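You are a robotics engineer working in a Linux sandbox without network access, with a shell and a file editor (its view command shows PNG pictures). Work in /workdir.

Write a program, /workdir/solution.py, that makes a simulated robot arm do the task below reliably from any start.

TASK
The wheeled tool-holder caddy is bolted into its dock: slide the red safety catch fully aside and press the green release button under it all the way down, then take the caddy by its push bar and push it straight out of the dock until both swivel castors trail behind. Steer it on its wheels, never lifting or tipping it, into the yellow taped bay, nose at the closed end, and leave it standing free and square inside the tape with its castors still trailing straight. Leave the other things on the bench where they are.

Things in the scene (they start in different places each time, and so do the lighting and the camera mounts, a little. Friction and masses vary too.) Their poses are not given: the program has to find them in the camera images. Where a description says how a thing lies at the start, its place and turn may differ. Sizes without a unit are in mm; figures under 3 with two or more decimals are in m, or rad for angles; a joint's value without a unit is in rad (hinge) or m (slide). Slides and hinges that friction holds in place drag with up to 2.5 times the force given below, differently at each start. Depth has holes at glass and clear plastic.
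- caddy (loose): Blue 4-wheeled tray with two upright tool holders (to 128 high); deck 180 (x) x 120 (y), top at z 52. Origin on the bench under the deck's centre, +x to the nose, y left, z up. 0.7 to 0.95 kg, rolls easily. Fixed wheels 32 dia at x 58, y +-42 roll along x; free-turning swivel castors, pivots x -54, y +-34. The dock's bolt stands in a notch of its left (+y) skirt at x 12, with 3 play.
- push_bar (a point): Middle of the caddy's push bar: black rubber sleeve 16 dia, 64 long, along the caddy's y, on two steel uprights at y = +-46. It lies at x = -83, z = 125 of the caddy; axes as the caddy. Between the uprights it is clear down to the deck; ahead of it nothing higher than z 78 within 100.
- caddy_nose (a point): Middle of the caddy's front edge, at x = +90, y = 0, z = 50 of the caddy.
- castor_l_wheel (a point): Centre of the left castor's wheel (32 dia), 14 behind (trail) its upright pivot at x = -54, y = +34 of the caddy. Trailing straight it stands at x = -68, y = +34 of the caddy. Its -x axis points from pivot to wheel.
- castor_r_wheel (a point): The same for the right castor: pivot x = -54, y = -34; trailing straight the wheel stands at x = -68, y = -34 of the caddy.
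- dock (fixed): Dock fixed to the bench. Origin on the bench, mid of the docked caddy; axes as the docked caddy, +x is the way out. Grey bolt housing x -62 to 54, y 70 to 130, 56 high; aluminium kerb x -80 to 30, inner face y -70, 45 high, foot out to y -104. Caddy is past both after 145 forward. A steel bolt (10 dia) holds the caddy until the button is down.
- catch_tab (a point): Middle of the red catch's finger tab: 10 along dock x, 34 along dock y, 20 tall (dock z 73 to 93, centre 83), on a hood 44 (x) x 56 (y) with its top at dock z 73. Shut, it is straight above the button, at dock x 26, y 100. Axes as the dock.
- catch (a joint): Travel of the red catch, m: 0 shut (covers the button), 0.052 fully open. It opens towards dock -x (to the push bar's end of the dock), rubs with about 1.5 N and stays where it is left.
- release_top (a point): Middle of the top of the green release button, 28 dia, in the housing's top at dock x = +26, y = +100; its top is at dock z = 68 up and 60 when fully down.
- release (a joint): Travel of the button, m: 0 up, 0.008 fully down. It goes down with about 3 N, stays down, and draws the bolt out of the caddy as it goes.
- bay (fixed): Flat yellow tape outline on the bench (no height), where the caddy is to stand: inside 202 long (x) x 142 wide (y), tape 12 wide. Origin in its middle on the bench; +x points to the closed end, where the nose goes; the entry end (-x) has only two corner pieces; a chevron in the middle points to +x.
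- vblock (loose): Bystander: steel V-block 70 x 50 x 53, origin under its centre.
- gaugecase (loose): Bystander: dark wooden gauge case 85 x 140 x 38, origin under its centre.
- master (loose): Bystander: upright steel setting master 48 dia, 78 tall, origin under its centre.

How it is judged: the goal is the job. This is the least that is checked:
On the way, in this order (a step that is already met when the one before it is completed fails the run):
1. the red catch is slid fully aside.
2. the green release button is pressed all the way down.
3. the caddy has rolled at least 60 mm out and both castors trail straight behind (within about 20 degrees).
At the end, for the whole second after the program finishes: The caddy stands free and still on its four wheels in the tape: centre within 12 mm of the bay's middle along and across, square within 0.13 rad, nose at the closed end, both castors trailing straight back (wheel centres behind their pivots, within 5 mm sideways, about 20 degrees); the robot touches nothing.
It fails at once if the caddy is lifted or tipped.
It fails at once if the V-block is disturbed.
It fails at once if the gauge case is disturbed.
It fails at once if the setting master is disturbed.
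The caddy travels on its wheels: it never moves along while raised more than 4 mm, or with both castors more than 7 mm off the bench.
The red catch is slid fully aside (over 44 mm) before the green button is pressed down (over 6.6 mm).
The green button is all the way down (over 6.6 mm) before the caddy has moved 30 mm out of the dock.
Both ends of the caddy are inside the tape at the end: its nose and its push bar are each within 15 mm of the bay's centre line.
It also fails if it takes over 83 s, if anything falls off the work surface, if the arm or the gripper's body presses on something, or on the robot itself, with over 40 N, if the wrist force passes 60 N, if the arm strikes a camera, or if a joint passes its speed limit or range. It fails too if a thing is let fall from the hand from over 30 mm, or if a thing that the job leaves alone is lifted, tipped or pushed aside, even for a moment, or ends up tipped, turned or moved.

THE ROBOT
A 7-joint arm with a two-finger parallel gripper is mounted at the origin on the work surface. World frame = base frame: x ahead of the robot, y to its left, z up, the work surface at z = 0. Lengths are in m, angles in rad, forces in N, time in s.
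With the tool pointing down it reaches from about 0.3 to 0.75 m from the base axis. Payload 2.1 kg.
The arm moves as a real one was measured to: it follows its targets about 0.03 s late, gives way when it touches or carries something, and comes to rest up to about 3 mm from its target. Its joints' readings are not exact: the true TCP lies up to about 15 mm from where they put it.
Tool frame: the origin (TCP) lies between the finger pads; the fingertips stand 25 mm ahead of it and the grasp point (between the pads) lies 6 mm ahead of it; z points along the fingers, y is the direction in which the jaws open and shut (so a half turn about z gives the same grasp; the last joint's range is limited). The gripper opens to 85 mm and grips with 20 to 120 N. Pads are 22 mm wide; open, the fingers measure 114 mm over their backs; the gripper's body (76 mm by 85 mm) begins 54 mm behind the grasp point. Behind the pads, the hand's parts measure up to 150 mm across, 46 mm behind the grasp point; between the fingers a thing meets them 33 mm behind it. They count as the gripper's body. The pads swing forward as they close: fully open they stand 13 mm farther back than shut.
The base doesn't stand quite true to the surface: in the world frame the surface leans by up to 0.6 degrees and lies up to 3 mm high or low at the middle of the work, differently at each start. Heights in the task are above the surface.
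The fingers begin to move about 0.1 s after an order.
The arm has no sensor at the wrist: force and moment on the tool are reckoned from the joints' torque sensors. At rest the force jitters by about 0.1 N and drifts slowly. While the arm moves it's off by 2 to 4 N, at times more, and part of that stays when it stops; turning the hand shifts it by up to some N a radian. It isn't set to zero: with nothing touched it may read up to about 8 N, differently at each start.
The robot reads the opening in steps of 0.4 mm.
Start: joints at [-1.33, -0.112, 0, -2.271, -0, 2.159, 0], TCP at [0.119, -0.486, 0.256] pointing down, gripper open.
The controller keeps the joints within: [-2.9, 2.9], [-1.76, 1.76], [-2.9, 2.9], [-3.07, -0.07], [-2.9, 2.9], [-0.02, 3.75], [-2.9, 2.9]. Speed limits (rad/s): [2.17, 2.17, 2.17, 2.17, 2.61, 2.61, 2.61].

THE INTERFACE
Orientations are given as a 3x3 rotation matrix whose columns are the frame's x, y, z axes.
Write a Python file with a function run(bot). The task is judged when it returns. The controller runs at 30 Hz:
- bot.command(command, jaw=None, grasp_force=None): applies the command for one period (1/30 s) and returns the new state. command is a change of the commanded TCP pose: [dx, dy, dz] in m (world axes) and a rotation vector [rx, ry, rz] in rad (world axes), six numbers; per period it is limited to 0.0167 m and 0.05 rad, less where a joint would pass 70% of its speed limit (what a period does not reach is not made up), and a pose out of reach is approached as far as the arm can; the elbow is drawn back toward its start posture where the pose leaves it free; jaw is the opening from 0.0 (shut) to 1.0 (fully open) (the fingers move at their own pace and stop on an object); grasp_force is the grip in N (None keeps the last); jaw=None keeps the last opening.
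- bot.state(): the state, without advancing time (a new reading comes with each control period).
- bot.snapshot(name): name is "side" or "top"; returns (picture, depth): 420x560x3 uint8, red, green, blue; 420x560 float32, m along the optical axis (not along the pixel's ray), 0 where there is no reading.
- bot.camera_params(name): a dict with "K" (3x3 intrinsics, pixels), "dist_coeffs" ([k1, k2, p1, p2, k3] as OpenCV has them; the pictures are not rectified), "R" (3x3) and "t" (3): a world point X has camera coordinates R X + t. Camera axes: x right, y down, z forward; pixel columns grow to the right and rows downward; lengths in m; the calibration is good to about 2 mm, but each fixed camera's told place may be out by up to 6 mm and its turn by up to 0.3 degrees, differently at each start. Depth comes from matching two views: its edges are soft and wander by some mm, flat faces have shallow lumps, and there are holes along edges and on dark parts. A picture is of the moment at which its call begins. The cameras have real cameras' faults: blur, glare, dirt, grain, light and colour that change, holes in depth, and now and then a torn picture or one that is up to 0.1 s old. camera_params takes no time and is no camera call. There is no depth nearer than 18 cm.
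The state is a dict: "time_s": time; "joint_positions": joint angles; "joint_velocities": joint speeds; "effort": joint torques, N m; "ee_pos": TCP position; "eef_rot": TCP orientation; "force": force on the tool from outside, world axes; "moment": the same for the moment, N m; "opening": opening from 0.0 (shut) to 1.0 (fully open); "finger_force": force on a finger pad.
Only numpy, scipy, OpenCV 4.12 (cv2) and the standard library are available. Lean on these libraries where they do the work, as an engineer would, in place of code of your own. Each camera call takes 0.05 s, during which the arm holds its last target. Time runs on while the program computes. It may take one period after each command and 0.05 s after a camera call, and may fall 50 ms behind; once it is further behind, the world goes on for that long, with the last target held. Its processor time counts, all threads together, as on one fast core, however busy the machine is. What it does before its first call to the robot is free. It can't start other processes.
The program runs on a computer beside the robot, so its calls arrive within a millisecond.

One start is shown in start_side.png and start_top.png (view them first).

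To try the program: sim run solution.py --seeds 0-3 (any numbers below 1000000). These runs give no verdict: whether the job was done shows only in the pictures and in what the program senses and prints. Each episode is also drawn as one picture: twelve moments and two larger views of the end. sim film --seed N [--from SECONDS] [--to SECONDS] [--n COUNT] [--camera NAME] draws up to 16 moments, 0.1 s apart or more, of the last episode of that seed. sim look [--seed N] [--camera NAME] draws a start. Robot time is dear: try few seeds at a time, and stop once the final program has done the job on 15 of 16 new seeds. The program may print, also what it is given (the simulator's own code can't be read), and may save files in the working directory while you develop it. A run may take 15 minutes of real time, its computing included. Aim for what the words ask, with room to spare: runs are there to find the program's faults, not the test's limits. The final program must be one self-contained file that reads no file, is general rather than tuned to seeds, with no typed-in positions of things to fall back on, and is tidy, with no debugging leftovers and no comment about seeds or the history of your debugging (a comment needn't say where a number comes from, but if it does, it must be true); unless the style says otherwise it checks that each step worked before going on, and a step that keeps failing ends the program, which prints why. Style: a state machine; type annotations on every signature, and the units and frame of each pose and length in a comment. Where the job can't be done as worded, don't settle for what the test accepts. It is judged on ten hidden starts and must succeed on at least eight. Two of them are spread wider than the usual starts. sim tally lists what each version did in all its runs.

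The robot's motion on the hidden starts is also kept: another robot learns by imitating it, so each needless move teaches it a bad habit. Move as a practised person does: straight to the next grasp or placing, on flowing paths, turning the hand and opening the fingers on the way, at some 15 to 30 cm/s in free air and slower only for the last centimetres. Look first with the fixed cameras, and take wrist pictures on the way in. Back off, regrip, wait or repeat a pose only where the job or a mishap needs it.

View /workdir/start_side.png

View /workdir/start_top.png

```bash
cd /workdir; ls -la; sim --help; sim run --help; sim look --help; python3 -c "import matplotlib; print(matplotlib.__version__)"; nproc
```

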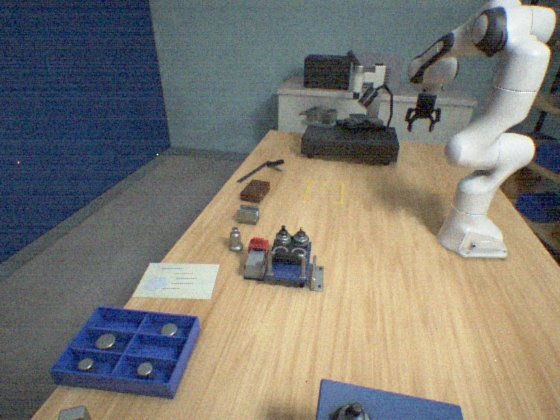

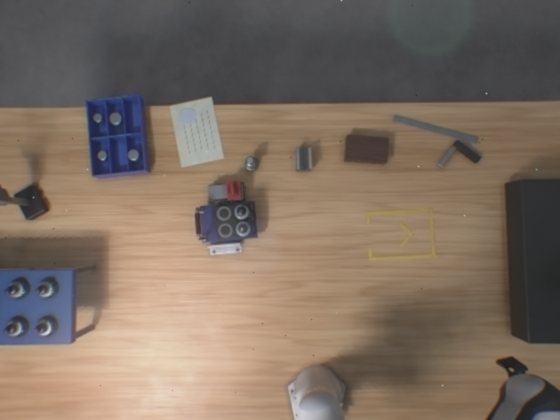

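```text
total 632
drwxr-xr-x  3 agent agent   4096 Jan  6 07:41 .
drwxr-xr-x 23 root  root    4096 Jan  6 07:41 ..
drwxr-xr-x  2 agent agent   4096 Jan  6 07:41 pics
-rw-r--r--  1 agent agent 415573 Jan  1  1970 start_side.png
-rw-r--r--  1 agent agent 213009 Jan  1  1970 start_top.png
usage: sim [-h] {run,look,film,tally} ...

positional arguments:
  {run,look,film,tally}

options:
  -h, --help            show this help message and exit
usage: sim run [-h] [--seeds SEEDS] [--film] program

positional arguments:
  program

options:
  -h, --help     show this help message and exit
  --seeds SEEDS
  --film
usage: sim look [-h] [--seed SEED] [--camera CAMERA]

options:
  -h, --help       show this help message and exit
  --seed SEED
  --camera CAMERA
4
Traceback (most recent call last):
  File "<string>", line 1, in <module>
    import matplotlib; print(matplotlib.__version__)
    ^^^^^^^^^^^^^^^^^
ModuleNotFoundError: No module named 'matplotlib'
```

```bash
cd /workdir; cat > cap.py <<'E'
import numpy as np, pickle, time
def run(bot):
    d={'st':bot.state()}
    for c in ('top','side'):
        d[c+'p']=bot.camera_params(c)
        d[c]=[bot.snapshot(c) for i in range(6)]
    print(d['st']); print(d['topp'],d['sidep'])
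    import os
    n=len([f for f in os.listdir('/workdir/data')])
    pickle.dump(d,open('/workdir/data/s%d.pkl'%n,'wb'))
E
mkdir -p data; sim run cap.py --seeds 0-0; ls data pics; sim look --seed 1; sim tally
```

```text
seed 0: ran (1.9 s)
  peaks (forces smoothed over 0.04 s; joint_speed as a share of its limit): {'wrist_N': 0.04, 'joint_speed': 0.0}
  printed:
    {'time_s': 0.0, 'joint_positions': array([-1.33000303e+00, -1.11902367e-01,  5.41868944e-06, -2.27271443e+00,
           -7.20841862e-05,  2.15956778e+00,  1.35642544e-05]), 'joint_velocities': array([-8.59251147e-04, -1.50785187e-03, -7.63122356e-04, -8.81971377e-04,
            3.94471979e-04,  1.13919739e-03,  2.93315827e-05]), 'effort': array([ -1.49409611, -28.56098965,  -1.51919614,  25.41967545,
             0.28580175,   3.43061404,   0.23864861]), 'ee_pos': array([ 0.11907445, -0.48495274,  0.25563119]), 'eef_rot': array([[ 2.38503857e-01, -9.71141485e-01, -3.55540530e-04],
           [-9.71140753e-01, -2.38504114e-01,  1.19394660e-03],
           [-1.24428895e-03,  6.05190287e-05, -9.99999224e-01]]), 'force': array([ 2.19236217,  2.13213097, -3.43853308]), 'moment': array([ 0.35927591, -0.21402655,  0.09487708]), 'finger_force': 0.0, 'opening': 0.9981147540983607}
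    {'K': array([[372.645,   0.   , 279.5  ],
           [  0.   , 372.645, 209.5  ],
           [  0.   ,   0.   ,   1.   ]]), 'dist_coeffs': array([-0.05,  0.06,  0.  ,  0.  ,  0.  ]), 'R': array([[-0.00735396, -0.99996715, -0.00340909],
           [-0.99747876,  0.00757622, -0.07056003],
           [ 0.07058354,  0.00288159, -0.99750171]]), 't': array([0.11403929, 0.60204019, 1.19867898])} {'K': array([[341.8625 ,   0.     , 283.56   ],
           [  0.     , 341.38125, 212.11625],
           [  0.     ,   0.     ,   1.     ]]), 'dist_coeffs': array([-0.05513,  0.06234, -0.00062,  0.00087, -0.02063]), 'R': array([[-0.97639738, -0.21536615,  0.01629627],
           [-0.12170215,  0.48628229, -0.86528499],
           [ 0.17842851, -0.84684529, -0.50101528]]), 't': array([0.60678412, 0.10317342, 1.1827562 ])}
1 run
data:
s0.pkl

pics:
picture: /workdir/pics/look_1.png
version 1, cap.py: 1 runs, on seeds 0; peak wrist force 0 N, highest fall 0 mm, largest shift of a thing to be left alone 0 mm
The program as it stands hasn't run.
```

```bash
cd /workdir; sim run cap.py --seeds 1-9 | grep seed; ls data pics; cat > v.py <<'E'
import pickle,cv2,numpy as np
ims=[]
for i in range(10):
    d=pickle.load(open(f'data/s{i}.pkl','rb'))
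    ims.append(d['top'][0][0][60:420,:,::-1])
    print(i,-d['topp']['R'].T@d['topp']['t'],-d['sidep']['R'].T@d['sidep']['t'])
ims+= [ims[0]*0]*2
cv2.imwrite('o.png',np.vstack([np.hstack(ims[k:k+3]) for k in range(0,12,3)]))
E
python3 v.py
```

View /workdir/o.png

```text
seed 1: ran (1.9 s)
seed 2: ran (1.9 s)
seed 3: ran (1.9 s)
seed 4: ran (1.9 s)
seed 5: ran (1.9 s)
seed 6: ran (1.9 s)
seed 7: ran (1.9 s)
seed 8: ran (1.9 s)
seed 9: ran (1.9 s)
data:
s0.pkl
s1.pkl
s2.pkl
s3.pkl
s4.pkl
s5.pkl
s6.pkl
s7.pkl
s8.pkl
s9.pkl

pics:
look_1.png
0 [0.51675394 0.10602025 1.23855307] [0.39398142 1.08212087 0.67196503]
1 [0.50944895 0.12417606 1.25756633] [0.39905498 1.10054703 0.67924755]
2 [0.51097087 0.12001202 1.26013604] [0.36682627 1.10779078 0.66290632]
3 [0.50824332 0.13168643 1.26166383] [0.38847375 1.09923033 0.70592594]
4 [0.50750889 0.1126112  1.26388893] [0.41315179 1.07425816 0.69521058]
5 [0.50921797 0.124609   1.24727102] [0.37658744 1.09095829 0.69129269]
6 [0.5450768  0.1071543  1.25318976] [0.39886875 1.08522449 0.6826174 ]
7 [0.49001428 0.10397808 1.24186281] [0.37220204 1.07599407 0.69250247]
8 [0.53534721 0.13299302 1.25280178] [0.41091088 1.08808332 0.70207232]
9 [0.51788236 0.12729679 1.26142775] [0.41158479 1.10482305 0.68351458]
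```

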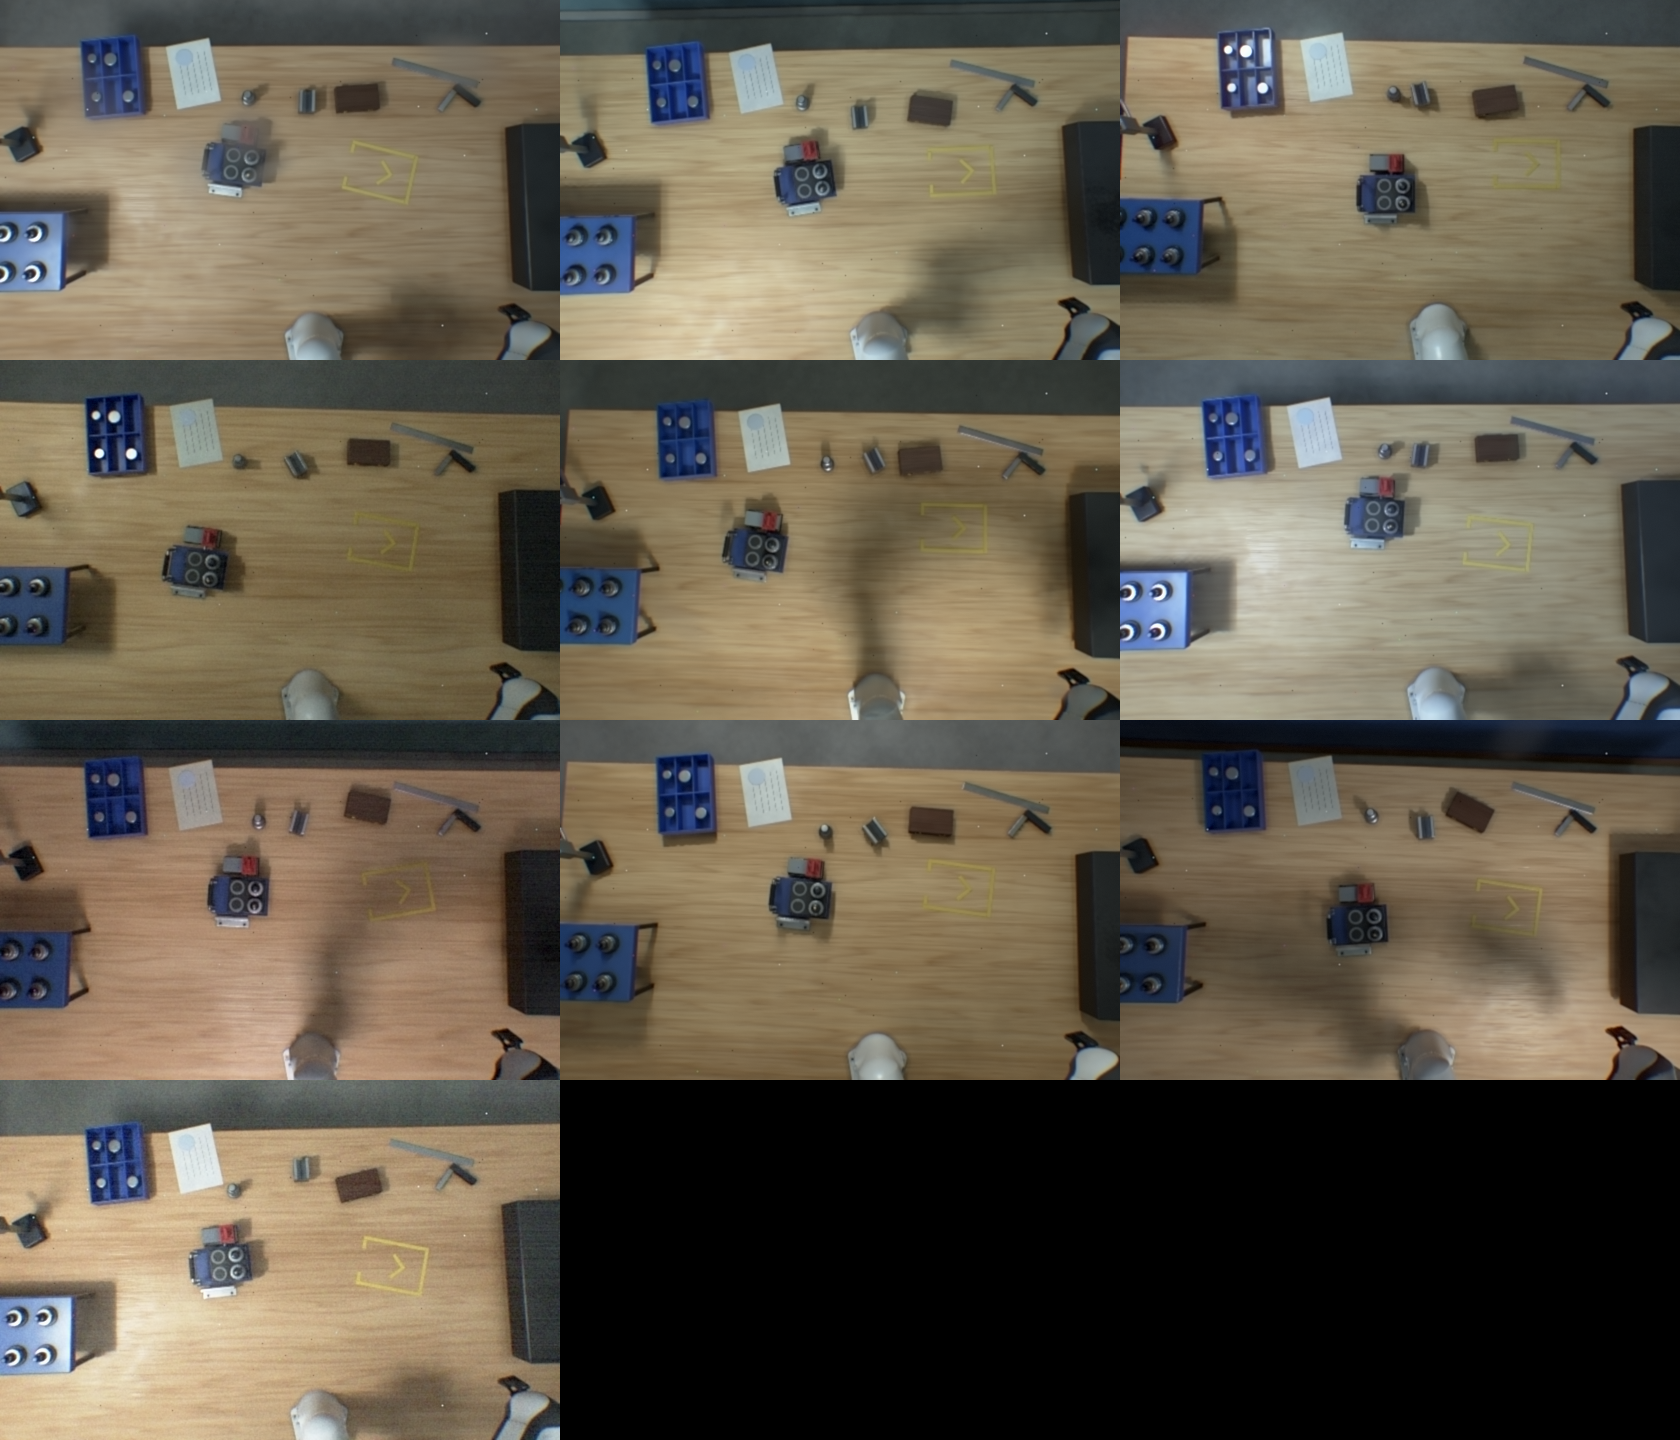

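```bash
cd /workdir; cat > v.py <<'E'
import pickle,cv2,numpy as np
rows=[]
def proj(p,X):
    return cv2.projectPoints(np.array(X,float).reshape(-1,3),cv2.Rodrigues(p['R'])[0],p['t'],p['K'],p['dist_coeffs'])[0].reshape(-1,2)
def cloud(p,D):
    u,v=np.meshgrid(np.arange(560),np.arange(420))
    n=cv2.undistortPoints(np.stack([u,v],-1).reshape(-1,1,2).astype(np.float32),p['K'],p['dist_coeffs']).reshape(420,560,2)
    return (np.dstack([n*D[...,None],D])-p['t'])@p['R']
for i,ct,cs in [(1,(245,240),0),(4,(195,250),0),(9,(222,245),0)]:
    d=pickle.load(open(f'data/s{i}.pkl','rb'))
    P=cloud(d['topp'],d['top'][0][1])
    X=P[ct[1],ct[0]]; print(X)
    row=[]
    for c in ('top','side'):
        im=np.mean([a for a,b in d[c]],0).astype(np.uint8)[...,::-1]
        D=d[c][0][1]
        Z=cloud(d[c+'p'],D)[...,2]
        z=cv2.applyColorMap(np.clip((Z+.01)/.15*255,0,255).astype(np.uint8),cv2.COLORMAP_TURBO); z[D==0]=0
        u,v=proj(d[c+'p'],X)[0].astype(int)
        for a in (im,z): row.append(cv2.resize(a[v-50:v+50,u-50:u+50],None,fx=5,fy=5,interpolation=cv2.INTER_CUBIC if a is im else 0))
    rows.append(np.hstack(row))
cv2.imwrite('o.png',np.vstack(rows))
E
python3 v.py
```

View /workdir/o.png

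View /workdir/pics/look_1.png

```text
[0.50067231 0.2354489  0.07554452]
[0.46829722 0.39789034 0.07449606]
[0.49729884 0.30283626 0.07454139]
```

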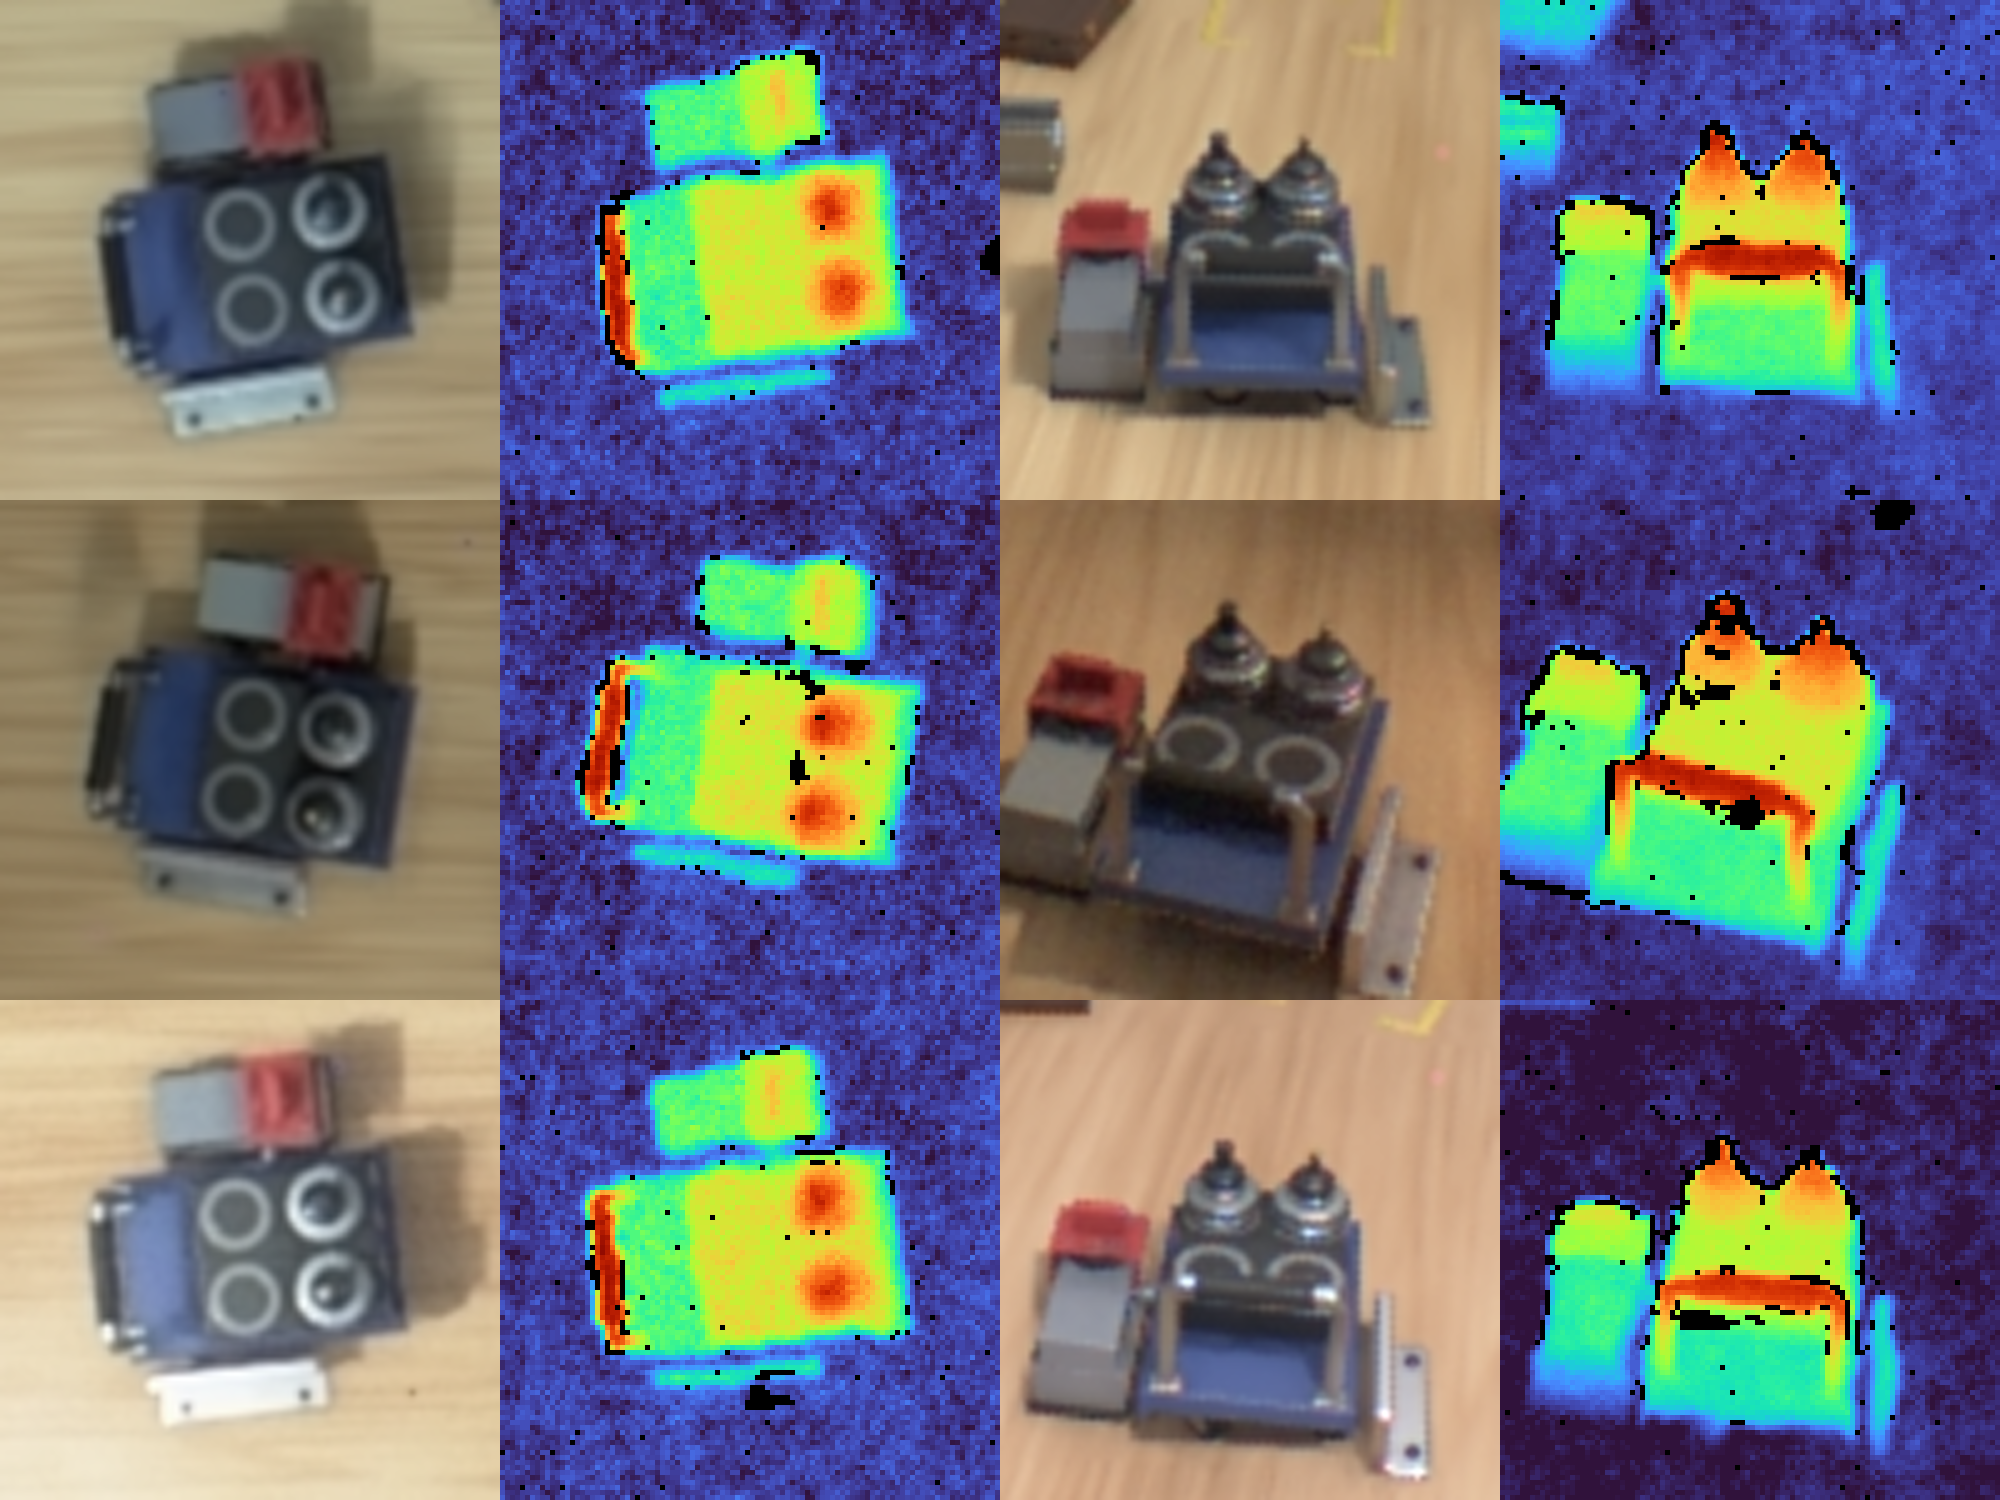

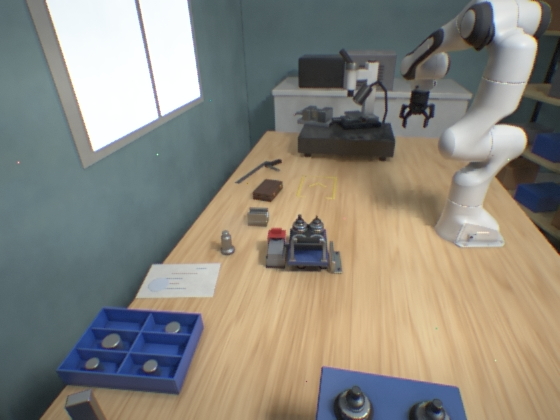

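```bash
cd /workdir; cat > ex1.py <<'E'
import numpy as np, pickle, os
from scipy.spatial.transform import Rotation as Ro
def ori(yaw,tilt):
    f=np.array([np.cos(yaw),np.sin(yaw),0]); l=np.array([-f[1],f[0],0])
    z=np.array([0,0,-1.])*np.cos(tilt)+f*np.sin(tilt)
    x=l; y=np.cross(z,x)
    return np.column_stack([x,y,z])
def run(bot):
    s=bot.state(); log=[]; shots=[]
    c={'p':s['ee_pos'].copy(),'R':s['eef_rot'].copy()}
    def snap(tag):
        shots.append((tag,bot.state(),{n:[bot.snapshot(n) for i in range(2)] for n in ('top','side')}))
    def mv(p,R,T,jaw=None,hold=8):
        p0,R0=c['p'].copy(),c['R'].copy(); rv=Ro.from_matrix(R@R0.T).as_rotvec(); n=int(T*30); pu=0
        for i in range(1,n+1+hold):
            u=min(i/n,1); u=u**3*(10-15*u+6*u*u)
            s=bot.command(np.r_[(p-p0)*(u-pu),rv*(u-pu)],jaw=jaw); pu=u
            log.append((s,p0+(p-p0)*u))
        c['p'],c['R']=np.array(p),R
        print(np.round(s['ee_pos']-p,4),np.round(Ro.from_matrix(s['eef_rot']@R.T).as_rotvec(),3),np.round(s['joint_positions'],2),np.round(s['force'],1),np.round(s['moment'],2))
    snap('start')
    h=-np.pi/2
    mv(np.array([.5,-.1,.25]),ori(h,0),2.5,0.)
    mv(np.array([.6,.2,.19]),ori(h,0),2,0.); snap('a')
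    mv(np.array([.6,.2,.19]),ori(h+np.pi/2,0),2,0.); snap('b')
    mv(np.array([.5,.45,.2]),ori(h,.35),2.5,1.); snap('c')
    mv(np.array([.5,.1,.2]),ori(h,.35),4,.2); snap('d')
    mv(np.array([.52,-.22,.2]),ori(h,.35),4,.2); snap('e')
    pickle.dump((log,shots,{n:bot.camera_params(n) for n in ('top','side')}),open('data/ex1.pkl','wb'))
E
sim run ex1.py --seeds 1-1
cat > v.py <<'E'
import pickle,cv2,numpy as np
log,shots,P=pickle.load(open('data/ex1.pkl','rb'))
def proj(p,X):
    return cv2.projectPoints(np.array(X,float).reshape(-1,3),cv2.Rodrigues(p['R'])[0],p['t'],p['K'],p['dist_coeffs'])[0].reshape(-1,2)
rows=[]
for tag,s,im in shots[1:]:
    row=[]
    for c in ('top','side'):
        I,D=im[c][0]; X=s['ee_pos']; u,v=proj(P[c],X+[0,0,.06])[0].astype(int); d0=(P[c]['R']@X+P[c]['t'])[2]
        z=cv2.applyColorMap(np.clip((D-d0+(.5 if c=='top' else .2))/(.7 if c=='top' else .3)*255,0,255).astype(np.uint8),cv2.COLORMAP_TURBO); z[D==0]=0
        r=90 if c=='top' else 50
        for a in (I[...,::-1],z):
            a=cv2.resize(cv2.getRectSubPix(np.ascontiguousarray(a),(2*r,2*r),(u-.5,v-.5)),(400,400),interpolation=cv2.INTER_CUBIC)
            q=((proj(P[c],X+s['eef_rot'][:,2]*.025)[0]-[u,v]+r+.5)*200/r).astype(int); cv2.circle(a,tuple(map(int,q)),2,(0,0,255),-1)
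            row.append(a)
    rows.append(np.hstack(row))
cv2.imwrite('o.png',np.vstack(rows))
for s,p in log[::10]: print(round(s['time_s'],1),np.round((s['ee_pos']-p)*1e3,1),np.round(s['force'],1),np.round(s['moment'],2),round(s['opening'],2))
E
python3 v.py
```

View /workdir/o.png

```text
seed 1: ran (21.1 s)
  peaks (forces smoothed over 0.04 s; joint_speed as a share of its limit): {'wrist_N': 0.98, 'joint_speed': 0.63}
  printed:
    [-0.0002 -0.0006  0.0002] [ 0.001 -0.004 -0.   ] [-0.53 -0.08  0.32 -2.25  0.03  2.18 -0.22] [-0.7  2.8 -1.7] [0.04 0.16 0.21]
    [ 0.0003 -0.0012 -0.0009] [-0.001 -0.002 -0.002] [ 0.08  0.36  0.26 -1.85 -0.12  2.19  0.4 ] [1.5 3.4 1.2] [ 0.   -0.13  0.3 ]
    [ 0.0007 -0.0013 -0.0006] [-0.001 -0.001 -0.002] [ 0.1   0.35  0.24 -1.85 -0.1   2.19 -1.18] [-4.1  4.6 -0.2] [-0.    0.02  0.44]
    [ 0.0004 -0.0013 -0.0001] [ 0.001 -0.002 -0.   ] [ 0.86  0.67 -0.06 -1.28 -0.2   1.7   0.86] [ 2.9  3.1 -1.7] [0.69 0.11 0.31]
    [ 0.0004 -0.0006 -0.0004] [ 0.001  0.001 -0.002] [ 0.5   0.07 -0.17 -2.21 -0.38  2.13  0.55] [ 1.3  4.8 -1. ] [0.7  0.08 0.42]
    [-0.0008 -0.0005  0.0002] [-0.    -0.001 -0.001] [-0.1   0.1  -0.2  -2.22 -0.46  2.37  0.02] [ 2.   3.  -1.7] [0.68 0.11 0.28]
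seed 1 drawn, picture: /workdir/pics/film_11_1.png
1 run
0.2 [-0. -0.  0.] [-0.4 -3.6 -1. ] [-0.01  0.   -0.01] 1.0
0.6 [-2.3 -4.1 -0.6] [ 0.2 -4.2 -0.2] [-0.18  0.04  0.06] 0.57
0.9 [-4.7 -6.9  0.1] [-0.5 -2.8 -0. ] [-0.17  0.06 -0.01] 0.0
1.2 [-6.1 -7.9  0.4] [-0.2 -1.6 -2.1] [ 0.05  0.11 -0.01] 0.0
1.6 [-7.3 -6.4  0.4] [ 0.9 -1.3 -2.3] [0.04 0.1  0.  ] 0.0
1.9 [-5.9 -3.8  0. ] [ 3.  -0.6 -1.7] [0.04 0.02 0.05] 0.0
2.2 [-2.8 -1.8 -0.2] [ 2.1  0.8 -1. ] [ 0.02 -0.    0.07] 0.0
2.6 [-0.2 -0.1 -0.1] [ 1.4  1.7 -1.3] [0.04 0.05 0.15] 0.0
2.9 [-0.2 -0.7  0.2] [-0.4  3.  -2.1] [0.06 0.18 0.24] 0.0
3.2 [-1.4 -2.8  0.5] [ 1.5  0.5 -1.4] [-0.1   0.11  0.13] 0.0
3.6 [-3.3 -6.1  1.4] [ 1.  -0.4 -0. ] [-0.17 -0.    0.07] 0.0
3.9 [-4.5 -7.1  1.7] [ 0.8  0.5 -0.6] [-0.06  0.05  0.08] 0.0
4.2 [-4.  -5.7  1. ] [ 1.7  1.2 -1.3] [0.02 0.08 0.13] 0.0
4.6 [-2.2 -2.3  0.1] [ 2.6  1.8 -1.4] [0.06 0.02 0.15] 0.0
4.9 [-0.2 -1.  -0.2] [1.1 1.3 0.7] [-0.03 -0.09  0.12] 0.0
5.2 [ 0.3 -1.2 -0.9] [1.5 3.4 1.2] [ 0.   -0.13  0.3 ] 0.0
5.8 [ 0.3 -0.9 -0.9] [ 1.2  1.1 -0.1] [-0.03 -0.01  0.1 ] 0.0
6.1 [ 0.3 -1.  -0.8] [-0.4  3.9 -3.1] [0.01 0.26 0.32] 0.0
6.4 [ 0.5 -0.5  0.2] [-0.1  5.  -2.5] [-0.08  0.15  0.39] 0.0
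6.8 [ 0.4 -0.5  0.3] [-2.2  4.7 -0.4] [-0.02 -0.    0.38] 0.0
7.1 [ 0.5 -0.7  0.4] [-5.1  4.2 -0.8] [-0.06  0.06  0.53] 0.0
7.4 [ 0.4 -1.4 -0.6] [-5.   4.4 -0.5] [-0.03  0.06  0.51] 0.0
8.0 [ 0.7 -1.3 -0.6] [-2.7  3.3  0.4] [ 0.01 -0.03  0.31] 0.0
8.3 [ 2.1 -2.7 -0.1] [-2.5  2.  -0.9] [-0.15  0.    0.29] 0.51
8.6 [ 2.1 -3.7 -0.2] [-2.5  3.  -0.6] [-0.03  0.06  0.33] 1.0
9.0 [ 0.3 -5.2 -0.1] [-1.1  3.4 -2. ] [0.05 0.25 0.27] 1.0
9.3 [-0.2 -5.4 -1. ] [ 0.4  4.  -2.6] [0.32 0.32 0.3 ] 1.0
9.6 [ 0.1 -5.  -1.1] [-0.9  2.7 -1.9] [0.55 0.25 0.17] 1.0
10.0 [ 0.  -2.8 -0.9] [ 1.8  2.5 -3.6] [0.72 0.33 0.21] 1.0
10.3 [ 0.3 -1.3 -0.3] [ 2.3  2.4 -2.9] [0.74 0.22 0.24] 1.0
10.6 [ 0.4 -1.4 -0.1] [ 2.9  3.1 -1.8] [0.69 0.11 0.33] 1.0
11.2 [ 0.7 -0.5  0. ] [ 3.3  2.9 -1.6] [0.69 0.1  0.34] 0.69
11.5 [ 0.9  0.8 -0. ] [ 2.4  4.7 -1.3] [0.72 0.09 0.42] 0.2
11.8 [ 0.7  2.4 -0.1] [ 2.2  3.  -0.2] [ 0.67 -0.02  0.29] 0.2
12.2 [0.8 3.4 0.1] [ 2.   6.2 -3.5] [0.83 0.26 0.54] 0.2
12.5 [1.  3.8 0.2] [ 1.2  5.4 -0.3] [0.7  0.02 0.44] 0.2
12.8 [1.  3.7 0.2] [ 4.4  3.9 -1.8] [0.72 0.08 0.47] 0.2
13.2 [0.9 3.3 0.1] [ 2.   4.4 -1.7] [0.72 0.12 0.41] 0.2
13.5 [ 0.7  2.5 -0. ] [ 1.7  5.6 -0.4] [0.68 0.01 0.51] 0.2
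13.8 [ 0.5  1.6 -0.1] [ 0.7  5.5 -2.1] [0.75 0.17 0.47] 0.2
14.2 [ 0.4  0.6 -0.2] [ 2.1  5.8 -0.9] [0.7  0.05 0.53] 0.2
14.5 [ 0.4 -0.5 -0.3] [ 0.9  5.4 -2.6] [0.74 0.2  0.45] 0.2
14.8 [ 0.4 -0.7 -0.3] [ 2.3  5.7 -1.5] [0.72 0.1  0.52] 0.2
15.4 [ 0.4 -0.6 -0.4] [ 1.5  4.8 -1.4] [0.71 0.11 0.43] 0.2
15.7 [ 0.4 -0.1 -0.3] [ 0.3  4.4 -1.9] [0.73 0.16 0.35] 0.2
16.0 [ 0.4  0.7 -0.3] [-0.9  4.  -1.1] [0.7  0.1  0.29] 0.2
16.4 [ 0.2  2.  -0.2] [ 1.1  3.6 -1.3] [0.72 0.11 0.29] 0.2
16.7 [ 0.2  2.6 -0.2] [ 0.6  4.5 -1.8] [0.73 0.14 0.36] 0.2
17.0 [ 0.1  2.9 -0.2] [ 3.3  5.9 -0.9] [0.72 0.04 0.57] 0.2
17.4 [-0.2  2.9  0.1] [ 3.   5.6 -1.5] [0.72 0.07 0.54] 0.2
17.7 [-1.8  2.9  0.3] [ 0.8  6.6 -2.5] [0.76 0.2  0.54] 0.2
18.0 [-1.5  2.2  0.5] [ 1.9  6.4 -2.3] [0.76 0.18 0.58] 0.2
18.4 [-1.3  0.9  0.5] [ 1.   5.3 -2.3] [0.73 0.19 0.45] 0.2
18.7 [-1.2 -0.3  0.5] [ 1.8  5.7 -1.6] [0.71 0.11 0.51] 0.2
19.0 [-1.1 -0.8  0.5] [ 1.1  3.3 -2.3] [0.69 0.17 0.3 ] 0.2
19.4 [-0.9 -0.7  0.4] [ 2.8  4.1 -1.9] [0.71 0.11 0.42] 0.2
```

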